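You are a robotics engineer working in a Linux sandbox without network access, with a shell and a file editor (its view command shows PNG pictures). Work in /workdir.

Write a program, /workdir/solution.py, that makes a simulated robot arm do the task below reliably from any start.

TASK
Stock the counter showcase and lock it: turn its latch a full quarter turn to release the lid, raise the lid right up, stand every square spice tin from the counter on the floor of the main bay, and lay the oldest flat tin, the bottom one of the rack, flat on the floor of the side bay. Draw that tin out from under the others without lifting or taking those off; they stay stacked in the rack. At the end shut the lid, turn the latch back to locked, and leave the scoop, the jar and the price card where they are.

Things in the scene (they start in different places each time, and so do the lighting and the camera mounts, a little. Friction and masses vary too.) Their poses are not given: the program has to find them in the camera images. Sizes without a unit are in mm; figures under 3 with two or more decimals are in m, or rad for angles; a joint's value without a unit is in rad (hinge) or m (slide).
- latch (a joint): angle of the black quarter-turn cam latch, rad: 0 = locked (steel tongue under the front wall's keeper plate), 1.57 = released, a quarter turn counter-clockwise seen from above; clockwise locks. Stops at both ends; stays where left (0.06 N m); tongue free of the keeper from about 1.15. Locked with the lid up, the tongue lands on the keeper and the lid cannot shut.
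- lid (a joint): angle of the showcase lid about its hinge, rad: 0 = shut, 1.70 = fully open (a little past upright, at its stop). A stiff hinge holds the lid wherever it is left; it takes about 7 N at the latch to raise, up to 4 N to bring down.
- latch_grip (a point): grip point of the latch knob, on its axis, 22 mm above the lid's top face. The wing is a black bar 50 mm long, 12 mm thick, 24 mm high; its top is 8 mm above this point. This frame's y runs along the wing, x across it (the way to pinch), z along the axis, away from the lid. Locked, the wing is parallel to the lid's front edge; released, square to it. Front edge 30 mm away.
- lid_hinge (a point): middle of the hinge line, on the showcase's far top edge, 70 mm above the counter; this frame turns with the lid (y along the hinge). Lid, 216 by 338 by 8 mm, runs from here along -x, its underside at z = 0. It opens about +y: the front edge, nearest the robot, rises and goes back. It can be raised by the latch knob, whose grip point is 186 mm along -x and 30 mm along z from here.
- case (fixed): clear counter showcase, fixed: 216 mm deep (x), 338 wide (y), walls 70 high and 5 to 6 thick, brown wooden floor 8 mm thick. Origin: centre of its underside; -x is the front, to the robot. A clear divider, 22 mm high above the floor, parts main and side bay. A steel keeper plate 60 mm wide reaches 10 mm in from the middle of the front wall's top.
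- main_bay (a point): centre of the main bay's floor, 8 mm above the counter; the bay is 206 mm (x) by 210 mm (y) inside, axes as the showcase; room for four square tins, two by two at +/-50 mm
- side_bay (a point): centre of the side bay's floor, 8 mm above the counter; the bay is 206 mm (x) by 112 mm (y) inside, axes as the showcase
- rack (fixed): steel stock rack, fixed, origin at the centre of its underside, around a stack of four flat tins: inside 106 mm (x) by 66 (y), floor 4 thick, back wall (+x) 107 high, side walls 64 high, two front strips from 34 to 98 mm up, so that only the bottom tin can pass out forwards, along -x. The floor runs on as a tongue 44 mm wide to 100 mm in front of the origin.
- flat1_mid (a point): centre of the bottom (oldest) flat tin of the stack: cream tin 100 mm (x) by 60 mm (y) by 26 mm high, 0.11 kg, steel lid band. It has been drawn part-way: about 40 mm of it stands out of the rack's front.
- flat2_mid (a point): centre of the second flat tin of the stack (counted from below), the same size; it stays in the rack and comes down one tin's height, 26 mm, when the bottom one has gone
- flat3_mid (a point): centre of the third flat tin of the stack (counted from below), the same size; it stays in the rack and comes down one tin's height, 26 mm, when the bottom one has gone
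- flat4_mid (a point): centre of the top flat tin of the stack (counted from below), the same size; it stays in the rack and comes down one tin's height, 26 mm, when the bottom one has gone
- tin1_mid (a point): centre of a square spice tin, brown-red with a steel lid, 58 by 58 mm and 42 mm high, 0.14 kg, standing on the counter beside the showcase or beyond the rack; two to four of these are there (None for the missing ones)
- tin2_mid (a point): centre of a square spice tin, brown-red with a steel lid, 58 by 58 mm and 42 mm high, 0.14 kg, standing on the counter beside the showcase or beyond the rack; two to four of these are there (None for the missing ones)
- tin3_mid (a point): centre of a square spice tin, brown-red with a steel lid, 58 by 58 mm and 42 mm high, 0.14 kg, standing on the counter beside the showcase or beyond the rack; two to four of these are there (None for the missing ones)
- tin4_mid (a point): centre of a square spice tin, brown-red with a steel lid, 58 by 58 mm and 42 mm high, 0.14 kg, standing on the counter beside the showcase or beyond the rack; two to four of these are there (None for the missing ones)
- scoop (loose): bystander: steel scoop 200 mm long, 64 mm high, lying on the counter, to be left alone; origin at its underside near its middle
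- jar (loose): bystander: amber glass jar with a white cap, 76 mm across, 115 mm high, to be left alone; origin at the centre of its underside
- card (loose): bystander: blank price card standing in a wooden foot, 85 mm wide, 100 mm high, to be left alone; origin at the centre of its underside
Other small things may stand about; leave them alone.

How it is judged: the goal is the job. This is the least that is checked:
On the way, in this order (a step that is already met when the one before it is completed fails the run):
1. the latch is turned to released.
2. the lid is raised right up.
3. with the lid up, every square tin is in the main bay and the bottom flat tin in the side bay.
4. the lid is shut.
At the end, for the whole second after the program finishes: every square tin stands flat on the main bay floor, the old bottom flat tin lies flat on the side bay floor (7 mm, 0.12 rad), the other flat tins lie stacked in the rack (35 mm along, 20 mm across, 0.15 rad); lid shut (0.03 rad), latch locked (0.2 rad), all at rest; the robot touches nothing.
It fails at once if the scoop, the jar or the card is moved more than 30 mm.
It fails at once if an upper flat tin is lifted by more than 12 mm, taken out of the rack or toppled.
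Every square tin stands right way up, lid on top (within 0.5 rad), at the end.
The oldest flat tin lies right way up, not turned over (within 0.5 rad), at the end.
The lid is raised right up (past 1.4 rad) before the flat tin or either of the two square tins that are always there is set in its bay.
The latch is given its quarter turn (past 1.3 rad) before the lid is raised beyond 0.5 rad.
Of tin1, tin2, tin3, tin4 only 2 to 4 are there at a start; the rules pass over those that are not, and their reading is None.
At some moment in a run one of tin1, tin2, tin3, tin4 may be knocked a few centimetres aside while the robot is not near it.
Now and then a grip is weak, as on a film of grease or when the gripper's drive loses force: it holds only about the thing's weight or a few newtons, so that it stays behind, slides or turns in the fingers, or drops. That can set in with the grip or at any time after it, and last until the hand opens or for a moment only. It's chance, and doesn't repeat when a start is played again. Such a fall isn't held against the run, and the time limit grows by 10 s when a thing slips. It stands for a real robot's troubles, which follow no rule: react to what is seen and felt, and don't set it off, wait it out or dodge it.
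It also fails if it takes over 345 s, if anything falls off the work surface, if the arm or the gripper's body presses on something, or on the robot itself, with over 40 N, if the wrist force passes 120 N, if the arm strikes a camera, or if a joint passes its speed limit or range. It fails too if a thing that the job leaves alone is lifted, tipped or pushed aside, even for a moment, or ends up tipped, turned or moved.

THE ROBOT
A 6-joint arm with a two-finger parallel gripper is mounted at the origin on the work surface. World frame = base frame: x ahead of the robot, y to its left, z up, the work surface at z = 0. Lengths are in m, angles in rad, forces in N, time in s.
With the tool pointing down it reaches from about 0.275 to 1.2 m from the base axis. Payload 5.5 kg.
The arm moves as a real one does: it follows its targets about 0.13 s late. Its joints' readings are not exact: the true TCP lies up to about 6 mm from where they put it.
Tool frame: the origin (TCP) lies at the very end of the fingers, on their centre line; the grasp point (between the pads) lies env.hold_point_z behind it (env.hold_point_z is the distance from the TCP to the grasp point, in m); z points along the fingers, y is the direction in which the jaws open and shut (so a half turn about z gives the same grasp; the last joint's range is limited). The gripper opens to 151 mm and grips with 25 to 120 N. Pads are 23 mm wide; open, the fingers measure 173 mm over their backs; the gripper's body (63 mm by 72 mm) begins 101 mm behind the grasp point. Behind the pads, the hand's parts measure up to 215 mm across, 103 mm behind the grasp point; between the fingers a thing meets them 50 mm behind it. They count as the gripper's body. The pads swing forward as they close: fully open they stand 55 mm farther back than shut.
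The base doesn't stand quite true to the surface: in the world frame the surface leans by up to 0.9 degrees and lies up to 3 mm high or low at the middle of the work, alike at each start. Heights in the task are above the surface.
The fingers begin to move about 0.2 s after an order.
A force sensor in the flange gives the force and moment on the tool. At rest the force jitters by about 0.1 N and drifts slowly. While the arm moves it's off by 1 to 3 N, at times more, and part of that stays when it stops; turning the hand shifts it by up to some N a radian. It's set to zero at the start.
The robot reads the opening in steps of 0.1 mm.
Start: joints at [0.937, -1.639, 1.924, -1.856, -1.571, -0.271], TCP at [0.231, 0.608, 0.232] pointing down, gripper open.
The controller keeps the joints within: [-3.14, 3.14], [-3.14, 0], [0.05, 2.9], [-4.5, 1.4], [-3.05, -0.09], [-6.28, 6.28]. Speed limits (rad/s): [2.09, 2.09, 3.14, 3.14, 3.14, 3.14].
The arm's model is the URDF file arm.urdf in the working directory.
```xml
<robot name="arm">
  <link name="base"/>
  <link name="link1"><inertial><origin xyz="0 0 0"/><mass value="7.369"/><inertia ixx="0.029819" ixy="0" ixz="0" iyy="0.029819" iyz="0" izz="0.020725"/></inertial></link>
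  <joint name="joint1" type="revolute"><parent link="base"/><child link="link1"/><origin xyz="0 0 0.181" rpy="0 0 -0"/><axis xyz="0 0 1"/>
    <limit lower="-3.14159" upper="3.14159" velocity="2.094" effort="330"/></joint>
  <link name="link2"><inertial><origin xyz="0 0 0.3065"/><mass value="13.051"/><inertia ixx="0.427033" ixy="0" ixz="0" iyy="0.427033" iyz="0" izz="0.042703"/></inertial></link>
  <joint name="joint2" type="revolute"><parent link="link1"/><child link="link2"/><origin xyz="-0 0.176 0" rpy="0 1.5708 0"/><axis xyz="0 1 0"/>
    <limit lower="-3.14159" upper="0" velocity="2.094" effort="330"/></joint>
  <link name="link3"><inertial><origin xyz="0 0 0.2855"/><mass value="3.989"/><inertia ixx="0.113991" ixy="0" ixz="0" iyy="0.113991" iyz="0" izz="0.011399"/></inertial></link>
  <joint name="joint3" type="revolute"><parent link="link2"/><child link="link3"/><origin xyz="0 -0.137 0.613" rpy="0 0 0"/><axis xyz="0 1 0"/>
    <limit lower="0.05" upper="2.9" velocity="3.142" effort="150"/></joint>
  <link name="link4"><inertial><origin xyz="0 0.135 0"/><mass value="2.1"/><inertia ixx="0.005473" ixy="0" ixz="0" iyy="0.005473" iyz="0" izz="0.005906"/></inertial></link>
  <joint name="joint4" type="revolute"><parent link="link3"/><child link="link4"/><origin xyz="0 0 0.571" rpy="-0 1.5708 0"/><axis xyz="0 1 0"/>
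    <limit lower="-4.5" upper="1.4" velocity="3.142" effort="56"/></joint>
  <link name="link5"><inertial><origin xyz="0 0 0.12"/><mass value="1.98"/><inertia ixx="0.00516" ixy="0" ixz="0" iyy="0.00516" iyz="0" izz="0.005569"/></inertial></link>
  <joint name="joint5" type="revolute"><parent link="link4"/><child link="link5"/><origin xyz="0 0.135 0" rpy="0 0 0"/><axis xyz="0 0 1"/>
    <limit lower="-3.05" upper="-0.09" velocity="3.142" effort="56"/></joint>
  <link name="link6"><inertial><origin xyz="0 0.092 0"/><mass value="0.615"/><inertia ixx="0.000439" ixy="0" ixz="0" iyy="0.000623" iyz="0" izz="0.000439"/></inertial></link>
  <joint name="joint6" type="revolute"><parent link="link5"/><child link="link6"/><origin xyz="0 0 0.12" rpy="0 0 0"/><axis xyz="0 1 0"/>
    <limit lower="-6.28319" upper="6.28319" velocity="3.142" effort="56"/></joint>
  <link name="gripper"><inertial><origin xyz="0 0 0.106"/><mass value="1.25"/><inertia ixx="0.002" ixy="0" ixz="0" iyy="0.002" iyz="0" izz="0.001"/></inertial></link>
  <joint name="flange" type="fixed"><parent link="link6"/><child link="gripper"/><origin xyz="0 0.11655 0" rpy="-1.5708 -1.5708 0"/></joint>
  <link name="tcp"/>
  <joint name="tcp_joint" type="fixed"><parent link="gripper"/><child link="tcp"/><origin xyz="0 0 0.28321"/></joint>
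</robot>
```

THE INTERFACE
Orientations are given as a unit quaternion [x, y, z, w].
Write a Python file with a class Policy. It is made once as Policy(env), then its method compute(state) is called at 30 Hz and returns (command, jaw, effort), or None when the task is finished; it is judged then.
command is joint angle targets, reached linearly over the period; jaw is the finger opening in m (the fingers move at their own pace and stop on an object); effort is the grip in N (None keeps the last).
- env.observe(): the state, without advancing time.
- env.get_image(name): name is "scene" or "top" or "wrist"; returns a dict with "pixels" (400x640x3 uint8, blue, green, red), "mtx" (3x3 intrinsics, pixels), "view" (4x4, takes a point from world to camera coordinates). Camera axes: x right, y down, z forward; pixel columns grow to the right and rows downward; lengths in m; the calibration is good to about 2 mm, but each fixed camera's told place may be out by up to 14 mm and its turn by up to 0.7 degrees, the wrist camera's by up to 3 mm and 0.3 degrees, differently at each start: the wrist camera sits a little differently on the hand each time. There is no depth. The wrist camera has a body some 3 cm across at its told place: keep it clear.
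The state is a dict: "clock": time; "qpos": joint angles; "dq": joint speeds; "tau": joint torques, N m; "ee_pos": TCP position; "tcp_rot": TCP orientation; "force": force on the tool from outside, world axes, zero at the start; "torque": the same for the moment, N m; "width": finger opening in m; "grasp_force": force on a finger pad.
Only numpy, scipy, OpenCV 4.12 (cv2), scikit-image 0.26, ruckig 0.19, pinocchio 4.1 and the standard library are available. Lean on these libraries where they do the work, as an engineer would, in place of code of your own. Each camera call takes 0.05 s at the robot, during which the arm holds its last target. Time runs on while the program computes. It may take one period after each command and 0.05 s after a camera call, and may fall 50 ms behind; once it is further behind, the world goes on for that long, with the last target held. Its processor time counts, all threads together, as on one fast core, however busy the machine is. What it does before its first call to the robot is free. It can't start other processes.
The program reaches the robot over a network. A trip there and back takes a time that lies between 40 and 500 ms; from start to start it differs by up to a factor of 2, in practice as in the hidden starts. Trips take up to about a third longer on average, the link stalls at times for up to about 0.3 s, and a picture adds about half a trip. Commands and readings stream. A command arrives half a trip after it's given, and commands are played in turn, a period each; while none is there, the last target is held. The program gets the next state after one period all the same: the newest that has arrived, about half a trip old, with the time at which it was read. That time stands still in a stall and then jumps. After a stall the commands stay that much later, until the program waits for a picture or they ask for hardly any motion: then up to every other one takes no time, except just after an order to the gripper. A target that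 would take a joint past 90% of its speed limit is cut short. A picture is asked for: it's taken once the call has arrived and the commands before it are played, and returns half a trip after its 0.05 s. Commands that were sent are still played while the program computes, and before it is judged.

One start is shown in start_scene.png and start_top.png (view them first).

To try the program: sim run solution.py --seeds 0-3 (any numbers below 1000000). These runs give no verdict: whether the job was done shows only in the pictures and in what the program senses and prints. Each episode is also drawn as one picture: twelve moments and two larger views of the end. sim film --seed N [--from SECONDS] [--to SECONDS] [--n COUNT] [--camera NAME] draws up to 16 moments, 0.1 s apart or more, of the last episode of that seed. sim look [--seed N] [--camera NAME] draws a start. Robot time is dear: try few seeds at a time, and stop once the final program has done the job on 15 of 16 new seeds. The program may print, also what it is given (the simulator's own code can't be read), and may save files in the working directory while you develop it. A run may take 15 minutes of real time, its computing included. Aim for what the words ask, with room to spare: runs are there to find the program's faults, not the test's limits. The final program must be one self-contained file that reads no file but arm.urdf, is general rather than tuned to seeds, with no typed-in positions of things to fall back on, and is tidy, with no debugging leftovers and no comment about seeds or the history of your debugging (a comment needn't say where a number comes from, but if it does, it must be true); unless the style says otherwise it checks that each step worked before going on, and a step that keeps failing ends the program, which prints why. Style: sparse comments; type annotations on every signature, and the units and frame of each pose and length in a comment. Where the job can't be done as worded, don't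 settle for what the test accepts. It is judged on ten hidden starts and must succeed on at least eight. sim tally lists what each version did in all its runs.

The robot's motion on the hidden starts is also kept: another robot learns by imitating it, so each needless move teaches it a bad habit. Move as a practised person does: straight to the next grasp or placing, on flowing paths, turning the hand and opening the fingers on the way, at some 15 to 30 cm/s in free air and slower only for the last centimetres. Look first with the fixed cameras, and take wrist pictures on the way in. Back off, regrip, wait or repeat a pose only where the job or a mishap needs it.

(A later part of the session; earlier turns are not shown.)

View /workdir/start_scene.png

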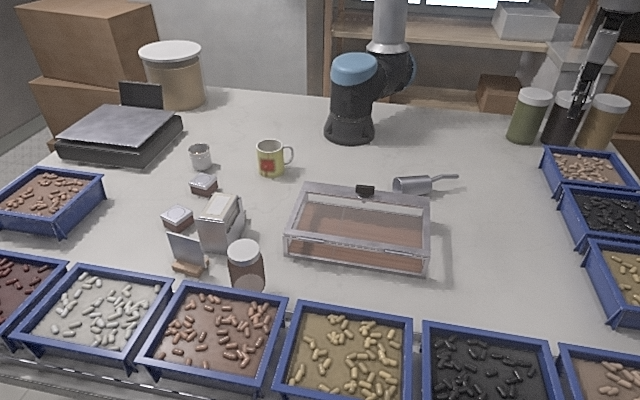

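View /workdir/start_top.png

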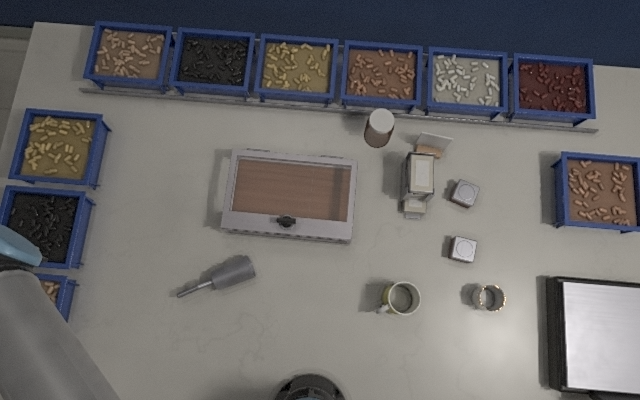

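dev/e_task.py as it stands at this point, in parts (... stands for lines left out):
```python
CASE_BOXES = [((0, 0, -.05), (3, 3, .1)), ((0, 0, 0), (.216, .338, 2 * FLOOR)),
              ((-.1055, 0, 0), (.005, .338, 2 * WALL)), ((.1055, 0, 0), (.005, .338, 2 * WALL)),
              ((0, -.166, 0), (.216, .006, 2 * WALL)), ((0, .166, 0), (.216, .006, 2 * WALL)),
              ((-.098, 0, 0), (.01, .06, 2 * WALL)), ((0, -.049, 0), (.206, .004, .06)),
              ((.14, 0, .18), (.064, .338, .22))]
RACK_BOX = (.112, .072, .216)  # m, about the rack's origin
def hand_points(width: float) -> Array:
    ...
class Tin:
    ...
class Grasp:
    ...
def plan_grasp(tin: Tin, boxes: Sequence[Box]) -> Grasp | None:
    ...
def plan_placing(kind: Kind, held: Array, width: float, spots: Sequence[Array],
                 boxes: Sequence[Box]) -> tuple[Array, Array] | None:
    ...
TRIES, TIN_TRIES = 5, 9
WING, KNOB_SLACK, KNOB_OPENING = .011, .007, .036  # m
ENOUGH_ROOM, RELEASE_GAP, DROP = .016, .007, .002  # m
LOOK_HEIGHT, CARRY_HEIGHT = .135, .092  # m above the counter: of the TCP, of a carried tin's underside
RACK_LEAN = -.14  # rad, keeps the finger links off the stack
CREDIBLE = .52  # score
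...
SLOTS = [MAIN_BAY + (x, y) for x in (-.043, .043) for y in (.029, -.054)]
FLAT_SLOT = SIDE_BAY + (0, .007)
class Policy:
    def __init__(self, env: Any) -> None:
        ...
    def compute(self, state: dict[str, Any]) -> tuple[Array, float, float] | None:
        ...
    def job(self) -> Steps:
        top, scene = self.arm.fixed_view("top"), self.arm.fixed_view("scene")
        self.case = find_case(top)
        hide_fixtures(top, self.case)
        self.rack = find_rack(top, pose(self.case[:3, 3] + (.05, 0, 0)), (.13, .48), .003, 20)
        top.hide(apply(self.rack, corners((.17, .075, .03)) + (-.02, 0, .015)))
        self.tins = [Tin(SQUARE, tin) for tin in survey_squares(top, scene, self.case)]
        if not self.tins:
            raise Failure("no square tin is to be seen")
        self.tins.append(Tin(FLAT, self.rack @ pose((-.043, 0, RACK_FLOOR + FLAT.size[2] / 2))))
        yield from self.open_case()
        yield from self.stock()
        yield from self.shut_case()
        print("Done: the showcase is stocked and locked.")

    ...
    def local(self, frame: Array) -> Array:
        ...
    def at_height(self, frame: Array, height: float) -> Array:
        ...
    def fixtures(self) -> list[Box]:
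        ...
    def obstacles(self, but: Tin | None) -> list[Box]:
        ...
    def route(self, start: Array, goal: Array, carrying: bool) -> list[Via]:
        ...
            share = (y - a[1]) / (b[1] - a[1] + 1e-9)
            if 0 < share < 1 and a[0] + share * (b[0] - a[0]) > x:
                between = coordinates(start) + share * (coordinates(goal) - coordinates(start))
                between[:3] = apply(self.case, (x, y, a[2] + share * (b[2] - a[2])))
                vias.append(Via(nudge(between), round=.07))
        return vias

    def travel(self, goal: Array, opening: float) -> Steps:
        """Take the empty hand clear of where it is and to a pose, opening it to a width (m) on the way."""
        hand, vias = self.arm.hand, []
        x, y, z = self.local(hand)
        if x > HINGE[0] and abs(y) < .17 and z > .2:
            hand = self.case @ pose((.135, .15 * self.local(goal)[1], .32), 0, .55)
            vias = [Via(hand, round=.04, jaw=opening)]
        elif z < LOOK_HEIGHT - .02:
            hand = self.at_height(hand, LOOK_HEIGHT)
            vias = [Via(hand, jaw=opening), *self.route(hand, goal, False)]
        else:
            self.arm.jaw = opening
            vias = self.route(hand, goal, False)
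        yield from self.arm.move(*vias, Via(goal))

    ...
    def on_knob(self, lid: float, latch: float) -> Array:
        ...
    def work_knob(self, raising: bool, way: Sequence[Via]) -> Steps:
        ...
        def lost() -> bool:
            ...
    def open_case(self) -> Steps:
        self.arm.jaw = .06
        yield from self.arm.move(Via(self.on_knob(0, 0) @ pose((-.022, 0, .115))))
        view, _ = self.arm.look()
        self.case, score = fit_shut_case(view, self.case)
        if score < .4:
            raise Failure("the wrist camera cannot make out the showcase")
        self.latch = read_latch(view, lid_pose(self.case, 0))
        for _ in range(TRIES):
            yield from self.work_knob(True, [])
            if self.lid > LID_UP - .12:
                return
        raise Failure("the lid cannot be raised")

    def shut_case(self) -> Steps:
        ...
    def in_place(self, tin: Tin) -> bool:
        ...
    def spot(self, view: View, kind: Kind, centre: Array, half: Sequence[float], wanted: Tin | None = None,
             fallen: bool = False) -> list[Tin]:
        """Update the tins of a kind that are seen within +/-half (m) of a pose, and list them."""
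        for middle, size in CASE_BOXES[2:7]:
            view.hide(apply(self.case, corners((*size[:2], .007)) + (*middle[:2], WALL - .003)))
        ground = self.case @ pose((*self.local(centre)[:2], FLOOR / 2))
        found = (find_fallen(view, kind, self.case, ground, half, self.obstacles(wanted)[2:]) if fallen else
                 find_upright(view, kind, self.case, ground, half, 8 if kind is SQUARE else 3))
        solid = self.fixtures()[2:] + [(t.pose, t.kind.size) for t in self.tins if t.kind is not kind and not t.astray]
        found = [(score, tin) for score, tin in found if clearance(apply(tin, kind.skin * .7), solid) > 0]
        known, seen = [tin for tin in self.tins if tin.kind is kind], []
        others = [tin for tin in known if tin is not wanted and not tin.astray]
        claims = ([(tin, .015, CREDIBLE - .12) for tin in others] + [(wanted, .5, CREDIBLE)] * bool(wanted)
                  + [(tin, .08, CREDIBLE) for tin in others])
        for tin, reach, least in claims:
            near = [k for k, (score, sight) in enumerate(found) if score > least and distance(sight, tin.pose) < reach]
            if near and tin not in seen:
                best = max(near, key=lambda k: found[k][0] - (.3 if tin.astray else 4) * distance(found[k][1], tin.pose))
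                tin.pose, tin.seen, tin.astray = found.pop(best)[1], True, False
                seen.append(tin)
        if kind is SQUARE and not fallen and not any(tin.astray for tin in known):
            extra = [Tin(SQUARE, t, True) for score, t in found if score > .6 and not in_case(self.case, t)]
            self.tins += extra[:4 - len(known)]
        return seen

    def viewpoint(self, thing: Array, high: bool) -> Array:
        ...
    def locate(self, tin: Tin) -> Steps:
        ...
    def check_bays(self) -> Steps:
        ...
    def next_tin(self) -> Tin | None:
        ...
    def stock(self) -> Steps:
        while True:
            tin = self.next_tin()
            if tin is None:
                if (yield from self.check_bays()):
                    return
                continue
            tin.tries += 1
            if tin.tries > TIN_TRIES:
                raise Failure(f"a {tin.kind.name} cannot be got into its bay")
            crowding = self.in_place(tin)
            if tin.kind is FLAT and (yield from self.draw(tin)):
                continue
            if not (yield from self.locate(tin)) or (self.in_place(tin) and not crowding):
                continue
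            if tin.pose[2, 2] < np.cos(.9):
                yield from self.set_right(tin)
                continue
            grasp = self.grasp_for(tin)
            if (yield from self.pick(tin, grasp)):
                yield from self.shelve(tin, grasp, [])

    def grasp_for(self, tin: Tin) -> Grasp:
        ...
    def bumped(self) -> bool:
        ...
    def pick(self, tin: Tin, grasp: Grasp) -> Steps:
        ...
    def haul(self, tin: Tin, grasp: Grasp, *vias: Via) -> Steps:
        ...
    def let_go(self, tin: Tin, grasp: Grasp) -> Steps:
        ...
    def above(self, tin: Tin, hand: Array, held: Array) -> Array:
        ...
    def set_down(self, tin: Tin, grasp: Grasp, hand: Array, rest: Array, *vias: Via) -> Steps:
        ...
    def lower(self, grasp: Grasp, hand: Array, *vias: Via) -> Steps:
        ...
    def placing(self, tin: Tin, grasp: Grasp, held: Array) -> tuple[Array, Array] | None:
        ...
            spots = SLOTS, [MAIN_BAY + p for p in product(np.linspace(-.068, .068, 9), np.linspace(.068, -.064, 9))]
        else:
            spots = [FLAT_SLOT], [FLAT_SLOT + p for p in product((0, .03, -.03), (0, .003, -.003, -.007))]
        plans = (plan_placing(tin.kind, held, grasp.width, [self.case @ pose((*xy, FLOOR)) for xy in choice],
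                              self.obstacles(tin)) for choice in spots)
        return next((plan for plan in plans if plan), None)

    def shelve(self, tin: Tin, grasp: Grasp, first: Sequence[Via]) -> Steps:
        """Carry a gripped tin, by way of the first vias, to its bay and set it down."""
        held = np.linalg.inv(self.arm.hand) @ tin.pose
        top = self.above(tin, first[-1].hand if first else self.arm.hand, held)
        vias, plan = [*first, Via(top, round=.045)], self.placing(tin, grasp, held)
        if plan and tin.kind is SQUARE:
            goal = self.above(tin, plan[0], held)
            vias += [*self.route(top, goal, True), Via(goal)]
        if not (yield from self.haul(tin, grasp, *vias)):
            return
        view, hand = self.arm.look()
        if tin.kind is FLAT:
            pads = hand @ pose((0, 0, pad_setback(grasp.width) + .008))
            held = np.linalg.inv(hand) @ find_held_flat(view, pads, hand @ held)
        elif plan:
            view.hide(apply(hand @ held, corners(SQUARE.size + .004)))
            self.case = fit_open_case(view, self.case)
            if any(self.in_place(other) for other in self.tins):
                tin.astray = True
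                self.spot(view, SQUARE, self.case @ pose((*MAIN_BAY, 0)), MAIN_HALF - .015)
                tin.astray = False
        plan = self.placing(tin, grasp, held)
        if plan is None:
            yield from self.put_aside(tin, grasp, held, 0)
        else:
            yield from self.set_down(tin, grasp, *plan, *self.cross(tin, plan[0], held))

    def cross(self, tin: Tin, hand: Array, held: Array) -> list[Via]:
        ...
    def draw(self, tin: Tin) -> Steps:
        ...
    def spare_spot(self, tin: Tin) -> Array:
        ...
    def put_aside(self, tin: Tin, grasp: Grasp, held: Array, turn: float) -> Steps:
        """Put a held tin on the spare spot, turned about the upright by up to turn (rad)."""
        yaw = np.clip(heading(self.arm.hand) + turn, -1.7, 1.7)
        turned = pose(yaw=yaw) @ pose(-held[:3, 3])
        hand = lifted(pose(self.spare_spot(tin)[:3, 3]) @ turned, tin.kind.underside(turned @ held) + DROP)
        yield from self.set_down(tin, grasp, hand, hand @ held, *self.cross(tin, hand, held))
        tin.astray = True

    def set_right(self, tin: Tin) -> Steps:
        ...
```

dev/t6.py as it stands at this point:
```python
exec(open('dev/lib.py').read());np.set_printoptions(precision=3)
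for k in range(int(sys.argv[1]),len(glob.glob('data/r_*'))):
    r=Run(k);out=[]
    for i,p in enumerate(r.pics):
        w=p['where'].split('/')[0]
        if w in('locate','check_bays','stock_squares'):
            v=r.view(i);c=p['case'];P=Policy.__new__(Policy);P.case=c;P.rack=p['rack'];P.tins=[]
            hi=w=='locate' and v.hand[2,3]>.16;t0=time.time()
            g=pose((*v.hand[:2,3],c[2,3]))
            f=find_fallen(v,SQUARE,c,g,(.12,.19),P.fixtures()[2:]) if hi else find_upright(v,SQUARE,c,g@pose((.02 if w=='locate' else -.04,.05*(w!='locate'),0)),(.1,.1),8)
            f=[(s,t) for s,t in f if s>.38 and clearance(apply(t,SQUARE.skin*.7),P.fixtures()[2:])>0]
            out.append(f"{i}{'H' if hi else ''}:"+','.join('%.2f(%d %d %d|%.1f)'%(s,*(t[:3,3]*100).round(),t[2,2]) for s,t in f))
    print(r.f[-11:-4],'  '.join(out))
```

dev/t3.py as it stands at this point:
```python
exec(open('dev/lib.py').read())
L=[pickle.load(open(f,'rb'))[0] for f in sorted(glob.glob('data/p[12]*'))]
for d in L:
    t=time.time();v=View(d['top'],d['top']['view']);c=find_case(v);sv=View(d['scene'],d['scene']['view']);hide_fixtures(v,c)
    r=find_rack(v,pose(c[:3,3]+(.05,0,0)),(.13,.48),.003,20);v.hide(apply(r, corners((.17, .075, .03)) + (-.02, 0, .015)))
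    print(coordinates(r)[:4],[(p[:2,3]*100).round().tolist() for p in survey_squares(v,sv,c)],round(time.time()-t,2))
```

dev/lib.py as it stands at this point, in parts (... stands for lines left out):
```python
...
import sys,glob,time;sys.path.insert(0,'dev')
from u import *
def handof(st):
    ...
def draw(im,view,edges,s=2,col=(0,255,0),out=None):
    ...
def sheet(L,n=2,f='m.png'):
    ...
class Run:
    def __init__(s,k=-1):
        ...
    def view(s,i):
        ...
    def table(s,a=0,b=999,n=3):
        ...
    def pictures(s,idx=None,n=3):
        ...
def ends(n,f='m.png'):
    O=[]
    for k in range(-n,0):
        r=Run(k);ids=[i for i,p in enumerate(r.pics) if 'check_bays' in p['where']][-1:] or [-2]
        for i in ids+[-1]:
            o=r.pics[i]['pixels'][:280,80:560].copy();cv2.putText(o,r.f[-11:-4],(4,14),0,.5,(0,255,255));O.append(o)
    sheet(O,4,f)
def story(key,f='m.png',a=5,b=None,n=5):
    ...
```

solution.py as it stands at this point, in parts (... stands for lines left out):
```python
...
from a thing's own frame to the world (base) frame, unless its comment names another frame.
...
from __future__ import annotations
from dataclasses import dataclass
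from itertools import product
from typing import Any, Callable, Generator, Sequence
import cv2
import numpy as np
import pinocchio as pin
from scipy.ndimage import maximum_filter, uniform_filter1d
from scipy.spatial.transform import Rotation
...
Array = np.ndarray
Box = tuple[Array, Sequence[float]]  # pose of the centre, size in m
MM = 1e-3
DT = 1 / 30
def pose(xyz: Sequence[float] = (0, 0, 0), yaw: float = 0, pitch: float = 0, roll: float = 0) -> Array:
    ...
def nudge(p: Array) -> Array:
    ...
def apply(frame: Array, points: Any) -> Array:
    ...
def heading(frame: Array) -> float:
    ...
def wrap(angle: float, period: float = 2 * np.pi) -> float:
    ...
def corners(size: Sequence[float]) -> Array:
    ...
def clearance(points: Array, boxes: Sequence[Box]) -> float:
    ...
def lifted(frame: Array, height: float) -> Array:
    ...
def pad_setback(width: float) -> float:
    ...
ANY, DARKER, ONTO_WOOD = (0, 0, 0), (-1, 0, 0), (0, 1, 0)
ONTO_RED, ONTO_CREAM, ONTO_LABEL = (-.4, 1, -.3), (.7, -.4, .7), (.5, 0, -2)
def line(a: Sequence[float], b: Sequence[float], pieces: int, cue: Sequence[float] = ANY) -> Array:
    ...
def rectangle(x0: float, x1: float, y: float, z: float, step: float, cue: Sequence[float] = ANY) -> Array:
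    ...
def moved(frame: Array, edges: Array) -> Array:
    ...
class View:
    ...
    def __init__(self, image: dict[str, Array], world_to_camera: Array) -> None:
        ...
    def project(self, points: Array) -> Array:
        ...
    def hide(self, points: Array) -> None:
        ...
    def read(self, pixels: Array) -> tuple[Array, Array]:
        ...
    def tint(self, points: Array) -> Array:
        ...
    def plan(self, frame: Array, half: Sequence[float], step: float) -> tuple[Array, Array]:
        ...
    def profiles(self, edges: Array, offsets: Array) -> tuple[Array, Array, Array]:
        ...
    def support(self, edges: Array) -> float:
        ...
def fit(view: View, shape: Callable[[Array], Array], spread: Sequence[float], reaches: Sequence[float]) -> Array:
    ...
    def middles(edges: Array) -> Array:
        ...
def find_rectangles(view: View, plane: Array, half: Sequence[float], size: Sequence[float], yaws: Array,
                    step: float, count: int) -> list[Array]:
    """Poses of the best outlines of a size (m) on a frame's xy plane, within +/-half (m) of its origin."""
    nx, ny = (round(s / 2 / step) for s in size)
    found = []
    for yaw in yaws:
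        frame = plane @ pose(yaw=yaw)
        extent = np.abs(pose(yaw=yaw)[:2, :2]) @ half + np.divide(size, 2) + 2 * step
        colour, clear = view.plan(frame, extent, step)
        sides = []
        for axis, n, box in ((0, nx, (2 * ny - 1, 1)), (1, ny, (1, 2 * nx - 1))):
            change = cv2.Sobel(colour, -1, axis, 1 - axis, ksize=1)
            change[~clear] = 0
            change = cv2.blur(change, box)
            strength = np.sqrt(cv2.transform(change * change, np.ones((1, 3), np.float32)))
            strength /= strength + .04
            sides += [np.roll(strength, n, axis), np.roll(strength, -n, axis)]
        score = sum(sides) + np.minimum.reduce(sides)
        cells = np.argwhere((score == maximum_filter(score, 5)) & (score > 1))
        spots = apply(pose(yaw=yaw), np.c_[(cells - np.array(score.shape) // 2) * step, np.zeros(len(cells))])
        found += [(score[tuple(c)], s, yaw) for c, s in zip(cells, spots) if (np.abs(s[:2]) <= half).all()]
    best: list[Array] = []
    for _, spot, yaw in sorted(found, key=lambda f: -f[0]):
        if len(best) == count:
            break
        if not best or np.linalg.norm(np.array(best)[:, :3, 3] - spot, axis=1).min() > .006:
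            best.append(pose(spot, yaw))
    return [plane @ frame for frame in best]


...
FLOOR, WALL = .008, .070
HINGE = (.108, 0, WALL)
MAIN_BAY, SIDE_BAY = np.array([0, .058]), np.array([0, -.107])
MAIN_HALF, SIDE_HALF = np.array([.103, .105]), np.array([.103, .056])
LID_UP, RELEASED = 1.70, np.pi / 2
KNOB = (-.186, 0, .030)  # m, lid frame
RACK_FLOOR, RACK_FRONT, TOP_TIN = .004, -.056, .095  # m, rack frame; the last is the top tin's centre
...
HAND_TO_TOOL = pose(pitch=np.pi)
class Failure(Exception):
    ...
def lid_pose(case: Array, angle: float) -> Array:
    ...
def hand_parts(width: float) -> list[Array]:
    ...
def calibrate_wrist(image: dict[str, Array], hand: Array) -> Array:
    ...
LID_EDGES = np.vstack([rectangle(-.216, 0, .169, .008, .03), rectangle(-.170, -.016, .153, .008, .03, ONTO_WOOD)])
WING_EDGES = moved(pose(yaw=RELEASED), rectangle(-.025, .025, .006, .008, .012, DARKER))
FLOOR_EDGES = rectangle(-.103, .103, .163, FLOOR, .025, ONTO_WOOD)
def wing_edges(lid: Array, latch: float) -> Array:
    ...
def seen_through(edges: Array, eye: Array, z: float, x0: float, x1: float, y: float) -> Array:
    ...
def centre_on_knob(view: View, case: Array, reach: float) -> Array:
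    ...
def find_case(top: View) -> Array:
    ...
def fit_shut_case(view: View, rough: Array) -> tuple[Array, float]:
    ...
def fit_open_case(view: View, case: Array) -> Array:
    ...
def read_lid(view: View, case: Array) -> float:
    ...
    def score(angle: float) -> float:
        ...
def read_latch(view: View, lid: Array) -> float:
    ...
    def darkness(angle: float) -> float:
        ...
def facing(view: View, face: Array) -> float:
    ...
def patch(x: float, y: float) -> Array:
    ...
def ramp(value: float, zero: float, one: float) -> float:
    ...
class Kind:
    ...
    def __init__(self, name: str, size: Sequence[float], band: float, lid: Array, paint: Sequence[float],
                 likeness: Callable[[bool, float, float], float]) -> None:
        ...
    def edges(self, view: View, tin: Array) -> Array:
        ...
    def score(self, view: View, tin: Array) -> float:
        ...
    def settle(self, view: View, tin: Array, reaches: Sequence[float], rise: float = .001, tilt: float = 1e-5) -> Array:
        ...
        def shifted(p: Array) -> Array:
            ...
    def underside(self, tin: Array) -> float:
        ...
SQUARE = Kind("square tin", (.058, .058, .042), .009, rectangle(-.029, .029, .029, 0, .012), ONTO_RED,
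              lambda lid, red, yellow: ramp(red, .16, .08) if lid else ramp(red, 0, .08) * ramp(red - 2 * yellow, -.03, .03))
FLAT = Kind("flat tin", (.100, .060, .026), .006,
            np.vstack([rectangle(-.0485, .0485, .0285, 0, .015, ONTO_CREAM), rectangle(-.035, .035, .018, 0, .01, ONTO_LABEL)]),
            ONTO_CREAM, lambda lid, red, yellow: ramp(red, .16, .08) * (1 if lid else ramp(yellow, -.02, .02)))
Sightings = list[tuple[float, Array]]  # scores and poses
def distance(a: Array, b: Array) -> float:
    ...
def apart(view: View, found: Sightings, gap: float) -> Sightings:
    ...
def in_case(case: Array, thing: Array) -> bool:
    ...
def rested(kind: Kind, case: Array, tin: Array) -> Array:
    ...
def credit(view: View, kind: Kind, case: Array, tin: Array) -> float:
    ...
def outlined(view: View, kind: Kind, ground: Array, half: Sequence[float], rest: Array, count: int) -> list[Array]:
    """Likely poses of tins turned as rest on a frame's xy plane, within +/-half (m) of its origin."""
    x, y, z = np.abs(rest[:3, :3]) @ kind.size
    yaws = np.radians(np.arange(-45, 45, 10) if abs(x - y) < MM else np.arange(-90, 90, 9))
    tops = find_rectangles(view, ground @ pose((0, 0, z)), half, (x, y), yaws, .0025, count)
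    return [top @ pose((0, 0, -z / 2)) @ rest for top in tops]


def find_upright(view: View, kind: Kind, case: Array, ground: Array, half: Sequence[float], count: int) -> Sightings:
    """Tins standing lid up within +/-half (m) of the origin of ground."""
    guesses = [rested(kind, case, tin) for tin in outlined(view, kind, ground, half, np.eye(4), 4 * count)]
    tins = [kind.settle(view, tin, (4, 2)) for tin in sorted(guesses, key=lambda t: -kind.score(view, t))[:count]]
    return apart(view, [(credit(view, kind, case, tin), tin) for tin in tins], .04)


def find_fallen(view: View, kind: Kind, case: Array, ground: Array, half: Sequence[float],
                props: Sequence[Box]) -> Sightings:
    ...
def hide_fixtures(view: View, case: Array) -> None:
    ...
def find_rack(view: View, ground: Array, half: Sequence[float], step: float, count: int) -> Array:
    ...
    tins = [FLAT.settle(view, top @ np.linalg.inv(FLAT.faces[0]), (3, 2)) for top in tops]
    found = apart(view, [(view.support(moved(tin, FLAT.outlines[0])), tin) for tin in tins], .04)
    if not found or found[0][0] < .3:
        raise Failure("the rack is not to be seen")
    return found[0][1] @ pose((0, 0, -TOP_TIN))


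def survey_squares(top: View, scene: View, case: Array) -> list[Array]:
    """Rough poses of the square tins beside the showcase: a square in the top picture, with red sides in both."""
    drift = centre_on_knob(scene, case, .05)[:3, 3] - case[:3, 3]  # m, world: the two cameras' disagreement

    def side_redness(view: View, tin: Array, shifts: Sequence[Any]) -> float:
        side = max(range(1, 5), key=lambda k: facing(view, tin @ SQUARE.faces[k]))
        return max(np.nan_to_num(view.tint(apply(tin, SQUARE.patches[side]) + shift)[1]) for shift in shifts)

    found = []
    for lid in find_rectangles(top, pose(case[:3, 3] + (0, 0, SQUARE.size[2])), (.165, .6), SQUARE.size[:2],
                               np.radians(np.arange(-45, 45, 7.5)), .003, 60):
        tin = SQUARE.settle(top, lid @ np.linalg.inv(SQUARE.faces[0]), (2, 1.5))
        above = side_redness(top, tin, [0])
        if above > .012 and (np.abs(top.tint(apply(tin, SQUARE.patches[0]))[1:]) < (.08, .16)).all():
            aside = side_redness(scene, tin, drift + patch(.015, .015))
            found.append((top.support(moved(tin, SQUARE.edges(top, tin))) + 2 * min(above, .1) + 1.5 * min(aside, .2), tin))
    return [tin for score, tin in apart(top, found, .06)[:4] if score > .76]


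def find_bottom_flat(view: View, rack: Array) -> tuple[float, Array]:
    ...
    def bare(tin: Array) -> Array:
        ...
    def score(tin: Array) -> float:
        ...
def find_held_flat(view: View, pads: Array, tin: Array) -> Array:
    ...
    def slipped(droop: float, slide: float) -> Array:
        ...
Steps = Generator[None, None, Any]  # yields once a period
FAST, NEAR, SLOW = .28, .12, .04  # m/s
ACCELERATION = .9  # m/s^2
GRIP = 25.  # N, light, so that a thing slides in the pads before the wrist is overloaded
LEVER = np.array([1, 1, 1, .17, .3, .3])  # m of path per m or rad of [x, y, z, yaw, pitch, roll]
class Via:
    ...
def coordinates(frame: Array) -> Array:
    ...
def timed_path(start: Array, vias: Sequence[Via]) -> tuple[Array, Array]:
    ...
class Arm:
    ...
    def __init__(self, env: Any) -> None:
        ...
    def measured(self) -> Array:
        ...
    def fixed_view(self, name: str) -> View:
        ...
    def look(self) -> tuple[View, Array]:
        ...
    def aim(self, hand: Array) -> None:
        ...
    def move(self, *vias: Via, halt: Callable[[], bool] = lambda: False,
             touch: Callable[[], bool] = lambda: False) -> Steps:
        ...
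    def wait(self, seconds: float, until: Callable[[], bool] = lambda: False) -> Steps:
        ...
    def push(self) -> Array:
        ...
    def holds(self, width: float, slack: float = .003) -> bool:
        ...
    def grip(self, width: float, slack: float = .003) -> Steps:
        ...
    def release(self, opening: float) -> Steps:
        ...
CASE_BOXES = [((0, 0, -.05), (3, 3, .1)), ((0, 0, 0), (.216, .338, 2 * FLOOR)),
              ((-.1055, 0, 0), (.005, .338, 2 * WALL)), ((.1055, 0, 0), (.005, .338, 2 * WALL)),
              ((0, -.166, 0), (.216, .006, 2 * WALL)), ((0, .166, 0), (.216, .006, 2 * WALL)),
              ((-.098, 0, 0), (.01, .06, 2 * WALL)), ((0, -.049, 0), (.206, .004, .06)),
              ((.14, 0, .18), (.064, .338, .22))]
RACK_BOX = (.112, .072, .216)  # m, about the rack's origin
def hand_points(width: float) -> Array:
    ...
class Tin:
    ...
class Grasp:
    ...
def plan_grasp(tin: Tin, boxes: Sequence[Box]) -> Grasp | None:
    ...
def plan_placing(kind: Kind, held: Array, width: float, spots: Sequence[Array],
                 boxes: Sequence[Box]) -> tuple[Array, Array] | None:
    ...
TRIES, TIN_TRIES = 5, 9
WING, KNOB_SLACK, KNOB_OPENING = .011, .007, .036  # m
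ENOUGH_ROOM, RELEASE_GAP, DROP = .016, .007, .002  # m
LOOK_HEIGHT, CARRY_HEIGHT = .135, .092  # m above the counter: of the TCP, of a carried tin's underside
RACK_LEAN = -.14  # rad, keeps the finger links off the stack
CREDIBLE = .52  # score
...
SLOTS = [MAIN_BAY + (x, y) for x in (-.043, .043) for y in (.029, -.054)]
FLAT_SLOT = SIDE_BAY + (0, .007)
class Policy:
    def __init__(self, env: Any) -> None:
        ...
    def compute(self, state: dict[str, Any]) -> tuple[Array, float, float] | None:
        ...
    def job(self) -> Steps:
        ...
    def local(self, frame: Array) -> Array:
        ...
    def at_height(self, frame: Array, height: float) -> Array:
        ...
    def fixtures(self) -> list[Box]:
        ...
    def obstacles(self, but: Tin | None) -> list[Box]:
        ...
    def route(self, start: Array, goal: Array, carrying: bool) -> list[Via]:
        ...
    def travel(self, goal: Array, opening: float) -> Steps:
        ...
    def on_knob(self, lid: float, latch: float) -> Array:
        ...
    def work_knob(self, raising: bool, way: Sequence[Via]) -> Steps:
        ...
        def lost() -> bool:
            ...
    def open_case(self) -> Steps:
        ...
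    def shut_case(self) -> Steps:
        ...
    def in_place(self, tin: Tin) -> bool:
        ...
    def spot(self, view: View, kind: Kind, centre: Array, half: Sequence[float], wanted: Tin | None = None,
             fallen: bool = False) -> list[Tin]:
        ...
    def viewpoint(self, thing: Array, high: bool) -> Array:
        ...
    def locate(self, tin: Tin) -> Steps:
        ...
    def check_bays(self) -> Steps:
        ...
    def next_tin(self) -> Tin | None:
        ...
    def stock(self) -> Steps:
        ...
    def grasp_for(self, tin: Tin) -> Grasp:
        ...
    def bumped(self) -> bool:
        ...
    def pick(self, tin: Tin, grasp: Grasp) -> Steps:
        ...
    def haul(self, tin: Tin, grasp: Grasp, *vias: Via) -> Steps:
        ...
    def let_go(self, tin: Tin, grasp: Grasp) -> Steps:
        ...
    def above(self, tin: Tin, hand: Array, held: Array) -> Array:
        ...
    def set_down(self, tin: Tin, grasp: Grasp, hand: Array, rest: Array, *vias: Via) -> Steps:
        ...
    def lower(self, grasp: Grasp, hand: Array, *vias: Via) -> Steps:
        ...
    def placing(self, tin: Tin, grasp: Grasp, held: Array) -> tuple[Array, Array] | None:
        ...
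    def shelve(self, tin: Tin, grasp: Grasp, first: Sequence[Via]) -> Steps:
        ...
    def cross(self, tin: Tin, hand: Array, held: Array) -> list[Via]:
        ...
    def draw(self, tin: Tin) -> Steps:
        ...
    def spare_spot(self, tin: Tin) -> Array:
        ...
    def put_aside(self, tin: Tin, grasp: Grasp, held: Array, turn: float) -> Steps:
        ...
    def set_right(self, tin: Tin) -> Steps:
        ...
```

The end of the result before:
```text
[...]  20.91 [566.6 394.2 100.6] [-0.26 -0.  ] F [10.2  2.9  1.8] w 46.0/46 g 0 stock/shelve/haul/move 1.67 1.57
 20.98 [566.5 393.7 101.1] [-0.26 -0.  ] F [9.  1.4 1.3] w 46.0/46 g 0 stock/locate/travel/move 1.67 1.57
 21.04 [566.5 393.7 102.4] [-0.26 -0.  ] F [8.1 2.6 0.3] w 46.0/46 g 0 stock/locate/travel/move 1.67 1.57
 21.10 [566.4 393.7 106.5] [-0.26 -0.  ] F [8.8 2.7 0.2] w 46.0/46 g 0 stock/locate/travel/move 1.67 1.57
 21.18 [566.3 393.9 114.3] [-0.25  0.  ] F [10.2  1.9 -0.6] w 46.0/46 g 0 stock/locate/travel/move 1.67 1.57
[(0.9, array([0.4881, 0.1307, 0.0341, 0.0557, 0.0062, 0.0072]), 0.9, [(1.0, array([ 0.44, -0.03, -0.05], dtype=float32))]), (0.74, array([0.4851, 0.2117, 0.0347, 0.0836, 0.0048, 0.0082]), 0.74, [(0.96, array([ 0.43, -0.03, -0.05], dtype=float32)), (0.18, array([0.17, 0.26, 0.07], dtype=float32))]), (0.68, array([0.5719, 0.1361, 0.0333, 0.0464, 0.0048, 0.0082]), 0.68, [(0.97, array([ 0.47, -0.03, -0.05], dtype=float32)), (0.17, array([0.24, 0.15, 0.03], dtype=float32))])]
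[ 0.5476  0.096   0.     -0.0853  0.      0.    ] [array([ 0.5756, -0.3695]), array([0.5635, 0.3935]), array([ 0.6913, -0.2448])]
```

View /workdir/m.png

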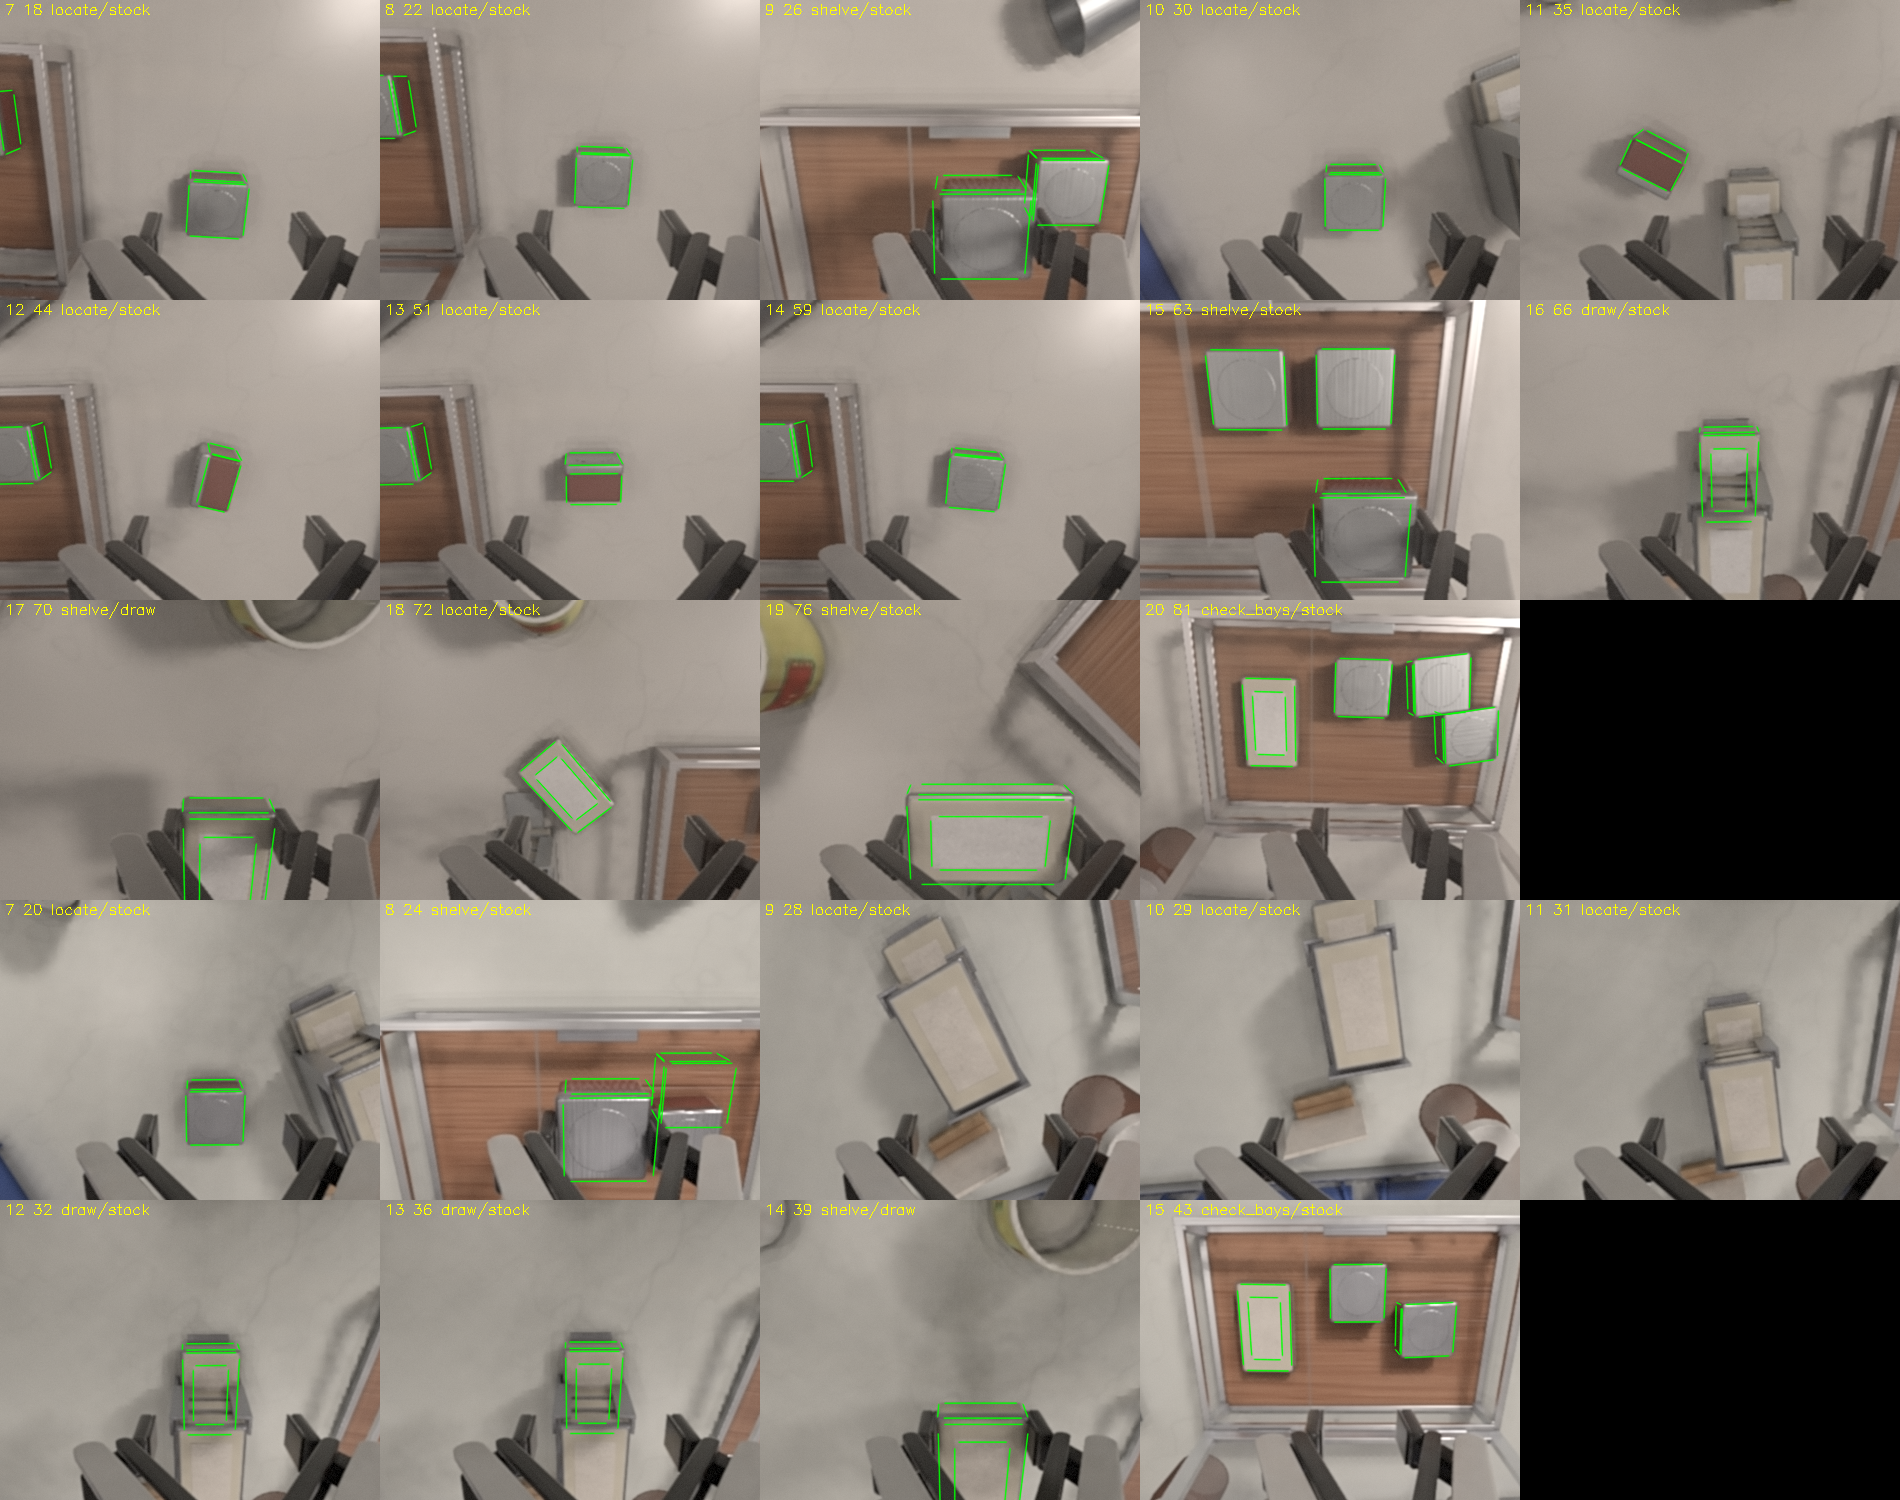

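```bash
cd /workdir; python3 - <<'E'
exec(open('dev/ed.py').read())
ed('b_vision','''            strength /= strength + .04
''','''            strength = strength / (strength + .04) + .3 * cv2.blur((~clear).astype(np.float32), box)
''','(score > 1))','(score > 1.55))')
ed('c_things','''half: Sequence[float], count: int) -> Sightings:
    """Tins standing lid up within +/-half (m) of the origin of ground."""''','''half: Sequence[float], count: int,
                 known: Sequence[Array]) -> Sightings:
    """Tins standing lid up within +/-half (m) of the origin of ground, or near one of the known poses."""''',
'''    tins = [kind.settle(view, tin, (4, 2)) for tin in sorted(guesses, key=lambda t: -kind.score(view, t))[:count]]
''','''    guesses = sorted(guesses, key=lambda tin: -kind.score(view, tin))[:count] + list(known)
    tins = [kind.settle(view, tin, (4, 2)) for tin in guesses]
''','def survey_squares(top: View, scene: View, case: Array)','def survey_squares(top: View, scene: View, case: Array, rack: Array)',
'''    drift = centre''','''    top.hide(apply(rack, corners((.17, .075, .03)) + (-.02, 0, .015)))
    drift = centre''',
'''        above = side_redness(top, tin, [0])
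''','''        x, y, _ = apply(np.linalg.inv(rack), tin[:3, 3])
        if x > .05 and abs(y) < .14:  # behind the rack
            continue
        above = side_redness(top, tin, [0])
''')
s=open('dev/e_task.py').read();a=s.index('    def route');b=s.index('    def travel')
s=s[:a]+'''    def route(self, start: Array, goal: Array, load: float | None = None) -> list[Via]:
        """Vias between two raised hand poses that lead round the open lid.

        With a load that reaches so far (m) ahead of the hand, they also lead round the front of the rack.
        """
        a, b = self.local(start), self.local(goal)
        gates = [(y, .05) for y in (-.235, .235) if (y - a[1]) * (b[1] - y) > 0]  # m, case frame: at y, keep below x
        front, middle, _ = self.local(self.rack @ pose((RACK_FRONT, 0, 0)))
        if load is not None and min(a[1], b[1]) - .05 < middle < max(a[1], b[1]) + .05:
            gates += [(np.clip(middle + side, *sorted((a[1], b[1]))), front - load - .02) for side in (-.085, .085)]

        def taut(p: Array, q: Array, left: list[tuple[float, float]]) -> list[Array]:
            excess = [np.interp(abs(y - p[1]), (0, abs(q[1] - p[1]) + 1e-9), (p[0], q[0])) - x for y, x in left]
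            if not left or max(excess) < .004:
                return []
            y, x = left[int(np.argmax(excess))]
            bend = np.array([x, y])
            return [*taut(p, bend, [g for g in left if (g[0] - y) * (p[1] - y) > 0]), bend,
                    *taut(bend, q, [g for g in left if (g[0] - y) * (q[1] - y) > 0])]

        vias = []
        for x, y in taut(a[:2], b[:2], gates):
            share = abs(y - a[1]) / (abs(b[1] - a[1]) + 1e-9)
            between = coordinates(start) + share * (coordinates(goal) - coordinates(start))
            between[:3] = apply(self.case, (x, y, a[2] + share * (b[2] - a[2])))
            vias.append(Via(nudge(between), round=.055))
        return vias

'''+s[b:]
a=s.index('    def shelve');b=s.index('    def draw')
s=s[:a]+'''    def cross(self, tin: Tin, start: Array, hand: Array, held: Array) -> list[Via]:
        """Vias that take a held tin from a start pose of the hand to above another."""
        top, goal = self.above(tin, start, held), self.above(tin, hand, held)
        if distance(start, goal) < .006 and start[2, 3] > hand[2, 3] + .05:
            return []
        load = max(float((apply(h @ held, corners(tin.kind.size)) - h[:3, 3])[:, 0].max()) for h in (top, goal))
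        rise = [Via(top, round=.045)] if top[2, 3] > start[2, 3] + .01 else []
        return [*rise, *self.route(top, goal, load), Via(goal, round=.02)]

    def see_main_bay(self, tin: Tin, held: Array) -> list[Tin]:
        """With a square tin in the hand, look into the bay; the stocked tins that are not to be seen there."""
        view, hand = self.arm.look()
        view.hide(apply(hand @ held, corners(SQUARE.size + .004)))
        self.case = fit_open_case(view, self.case)
        stocked = [other for other in self.tins if other.kind is SQUARE and self.in_place(other)]
        seen = self.spot(view, SQUARE, self.case @ pose((*MAIN_BAY, 0)), MAIN_HALF - .015, but=tin) if stocked else []
        return [other for other in stocked if other not in seen]

    def shelve(self, tin: Tin, grasp: Grasp, first: Sequence[Via] = ()) -> Steps:
        """Carry a gripped tin, by way of the first vias, to its bay and set it down."""
        held = np.linalg.inv(self.arm.hand) @ tin.pose
        plan = self.placing(tin, grasp, held)
        if tin.kind is SQUARE and plan:
            if not (yield from self.haul(tin, grasp, *self.cross(tin, self.arm.hand, plan[0], held))):
                return
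            if self.see_main_bay(tin, held):
                if not (yield from self.haul(tin, grasp, Via(self.case @ pose((.05, -.05, .17))))):
                    return
                for other in self.see_main_bay(tin, held):
                    other.astray = True
        else:
            top = self.above(tin, first[-1].hand if first else self.arm.hand, held)
            if not (yield from self.haul(tin, grasp, *first, Via(top))):
                return
            if tin.kind is FLAT:
                view, hand = self.arm.look()
                pads = hand @ pose((0, 0, pad_setback(grasp.width) + .008))
                held = np.linalg.inv(hand) @ find_held_flat(view, pads, hand @ held)
        plan = self.placing(tin, grasp, held)
        if plan and not any(other.astray for other in self.tins):
            yield from self.set_down(tin, grasp, *plan, *self.cross(tin, self.arm.hand, plan[0], held))
        else:
            yield from self.put_aside(tin, grasp, held, 0)

'''+s[b:]
open('dev/e_task.py','w').write(s)
ed('e_task','*self.route(hand, goal, False)','*self.route(hand, goal)','self.route(hand, goal, False)','self.route(hand, goal)',
'self.shelve(tin, grasp, [])','self.shelve(tin, grasp)','*self.cross(tin, hand, held))','*self.cross(tin, self.arm.hand, hand, held))',
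'''        top.hide(apply(self.rack, corners((.17, .075, .03)) + (-.02, 0, .015)))
''','','survey_squares(top, scene, self.case)','survey_squares(top, scene, self.case, self.rack)',
'''             fallen: bool = False) -> list[Tin]:
        """Update the tins of a kind that are seen within +/-half (m) of a pose, and list them."""''',
'''             fallen: bool = False, but: Tin | None = None) -> list[Tin]:
        """Update the tins of a kind that are seen within +/-half (m) of a pose, and list them."""
        known, seen = [tin for tin in self.tins if tin.kind is kind], []
        others = [tin for tin in known if tin not in (wanted, but) and not tin.astray]
        nearby = [tin.pose for tin in others if tin.seen and distance(tin.pose, centre) < .16]''',
'''        known, seen = [tin for tin in self.tins if tin.kind is kind], []
        others = [tin for tin in known if tin is not wanted and not tin.astray]
''','','8 if kind is SQUARE else 3))','6 if kind is SQUARE else 3, nearby))',
'''        self.case, score = fit_shut_case(view, self.case)
''','''        rough = self.case
        self.case, score = fit_shut_case(view, rough)
''','''        self.latch = read_latch(view, lid_pose(self.case, 0))
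''','''        error = pose((*(self.case - rough)[:2, 3], 0))  # the top camera's, so the same for all it has seen
        self.rack = error @ self.rack
        for tin in self.tins:
            tin.pose = error @ tin.pose
        self.latch = read_latch(view, lid_pose(self.case, 0))
''')
ed('z_debug',"p['where'].split('/')[0]","p['where'].split('/')[0].replace('see_main_bay','bay')")
E
cat > dev/t7.py <<'E'
exec(open('dev/lib.py').read());np.set_printoptions(precision=3)
# replay bay looks: every stocked tin should be re-found
for k in range(int(sys.argv[1]),len(glob.glob('data/r_*'))):
    r=Run(k);out=[]
    v=r.view(1);c=find_case(v);hide_fixtures(v,c);rk=find_rack(v,pose(c[:3,3]+(.05,0,0)),(.13,.48),.003,20);n=len(survey_squares(v,r.view(2),c,rk))
    for i,p in enumerate(r.pics):
        w=p['where'].split('/')[0]
        if 'after' in p and (w=='check_bays' or w in('shelve','see_main_bay') and abs(p['st']['width']-.0575)<.001):
            v=r.view(i);P=Policy.__new__(Policy);P.case=p['case'];P.rack=p['rack']
            P.tins=[Tin(SQUARE,t,True) for kk,t in r.pics[i-1]['after'] if kk=='s' and in_case(P.case,t) and t[2,3]<.05]
            if w!='check_bays': v.hide(apply(v.hand@pose((0,0,.0106)),corners(SQUARE.size+.004)))
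            if not P.tins: continue
            t0=time.time();old=[t.pose for t in P.tins];seen=P.spot(v,SQUARE,P.case@pose((*MAIN_BAY,0)),MAIN_HALF-.015)
            out.append(f'{i}:'+','.join(('%.2f/%d'%(SQUARE.score(v,t.pose),1e3*distance(t.pose,o)) if t in seen else 'MISS') for t,o in zip(P.tins,old)))
    print(r.f[-11:-4],n,'  '.join(out))
E
python3 dev/t7.py 8; sed -i 's/;v.hide(apply(r, corners.*$//; s/survey_squares(v,sv,c)/survey_squares(v,sv,c,r)/' dev/t3.py; python3 dev/t3.py
```

```text
215.509 2 8:0.67/47  11:0.73/0,0.90/1
230.434 3 8:0.59/1  10:0.85/35,0.87/1  13:0.60/2,0.86/0,0.88/1
269.674 4 9:0.72/2  11:0.90/0,0.89/1  13:0.81/1,0.89/0,0.66/1  16:0.74/0,0.90/0,0.69/2,0.61/1  18:0.72/1,0.90/1,0.68/0,0.60/0
300.312 3 9:0.70/0  15:0.88/0,0.87/1  20:0.76/4,0.89/0,0.76/55
319.269 3 8:0.74/1  10:0.87/52,0.90/2  13:0.73/2,0.70/0,0.90/0
329.428 2 8:0.68/41  15:0.89/3,0.79/41
358.659 4 8:MISS  10:0.89/0,0.72/71  12:0.84/2,0.90/0,0.75/0  15:0.68/0,0.79/0,0.91/0,0.77/0
394.273 4 8:0.71/1  10:0.89/1,0.89/0  12:0.89/1,0.66/2,0.75/2  15:0.71/4,0.90/0,0.62/0,0.74/25
[ 0.6199 -0.2164 -0.0002  0.0226] [[58.0, 41.0], [59.0, -37.0], [45.0, -38.0]] 0.44
[ 0.6197 -0.2187 -0.0001 -0.1252] [[59.0, 41.0], [47.0, 42.0], [46.0, -36.0], [59.0, -39.0]] 0.42
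[ 0.5905 -0.2238 -0.     -0.0592] [[57.0, 40.0], [56.0, -38.0], [44.0, -37.0]] 0.43
[ 0.5848 -0.2081 -0.0003 -0.0188] [[56.0, -34.0], [45.0, -35.0], [44.0, 43.0], [55.0, 42.0]] 0.39
[ 0.5914 -0.2353 -0.0001 -0.0798] [[46.0, -38.0], [45.0, 41.0], [39.0, 20.0]] 0.38
[ 0.5823 -0.2293 -0.0003 -0.1732] [[45.0, 40.0], [45.0, -36.0], [59.0, -39.0], [58.0, 39.0]] 0.4
[ 0.5958 -0.2176 -0.0003  0.0491] [[59.0, -38.0], [43.0, 39.0], [44.0, -38.0]] 0.39
[ 0.6158 -0.239  -0.0001 -0.0507] [[57.0, 40.0], [44.0, 39.0], [59.0, -39.0], [43.0, -39.0]] 0.41
[ 0.6177 -0.2272 -0.0002 -0.056 ] [[44.0, 41.0], [58.0, 39.0]] 0.4
[ 0.6224 -0.2097 -0.0002  0.0962] [[46.0, 42.0], [61.0, -39.0], [58.0, 42.0]] 0.42
[ 0.5994 -0.2314 -0.0002  0.0917] [[58.0, -37.0], [56.0, 39.0]] 0.39
[ 0.5753 -0.2144 -0.0001 -0.0701] [[58.0, -39.0], [56.0, 39.0], [43.0, -37.0]] 0.41
[ 0.5947 -0.2242 -0.0001 -0.0831] [[58.0, -38.0], [43.0, -35.0], [56.0, 42.0], [46.0, 40.0]] 0.41
```

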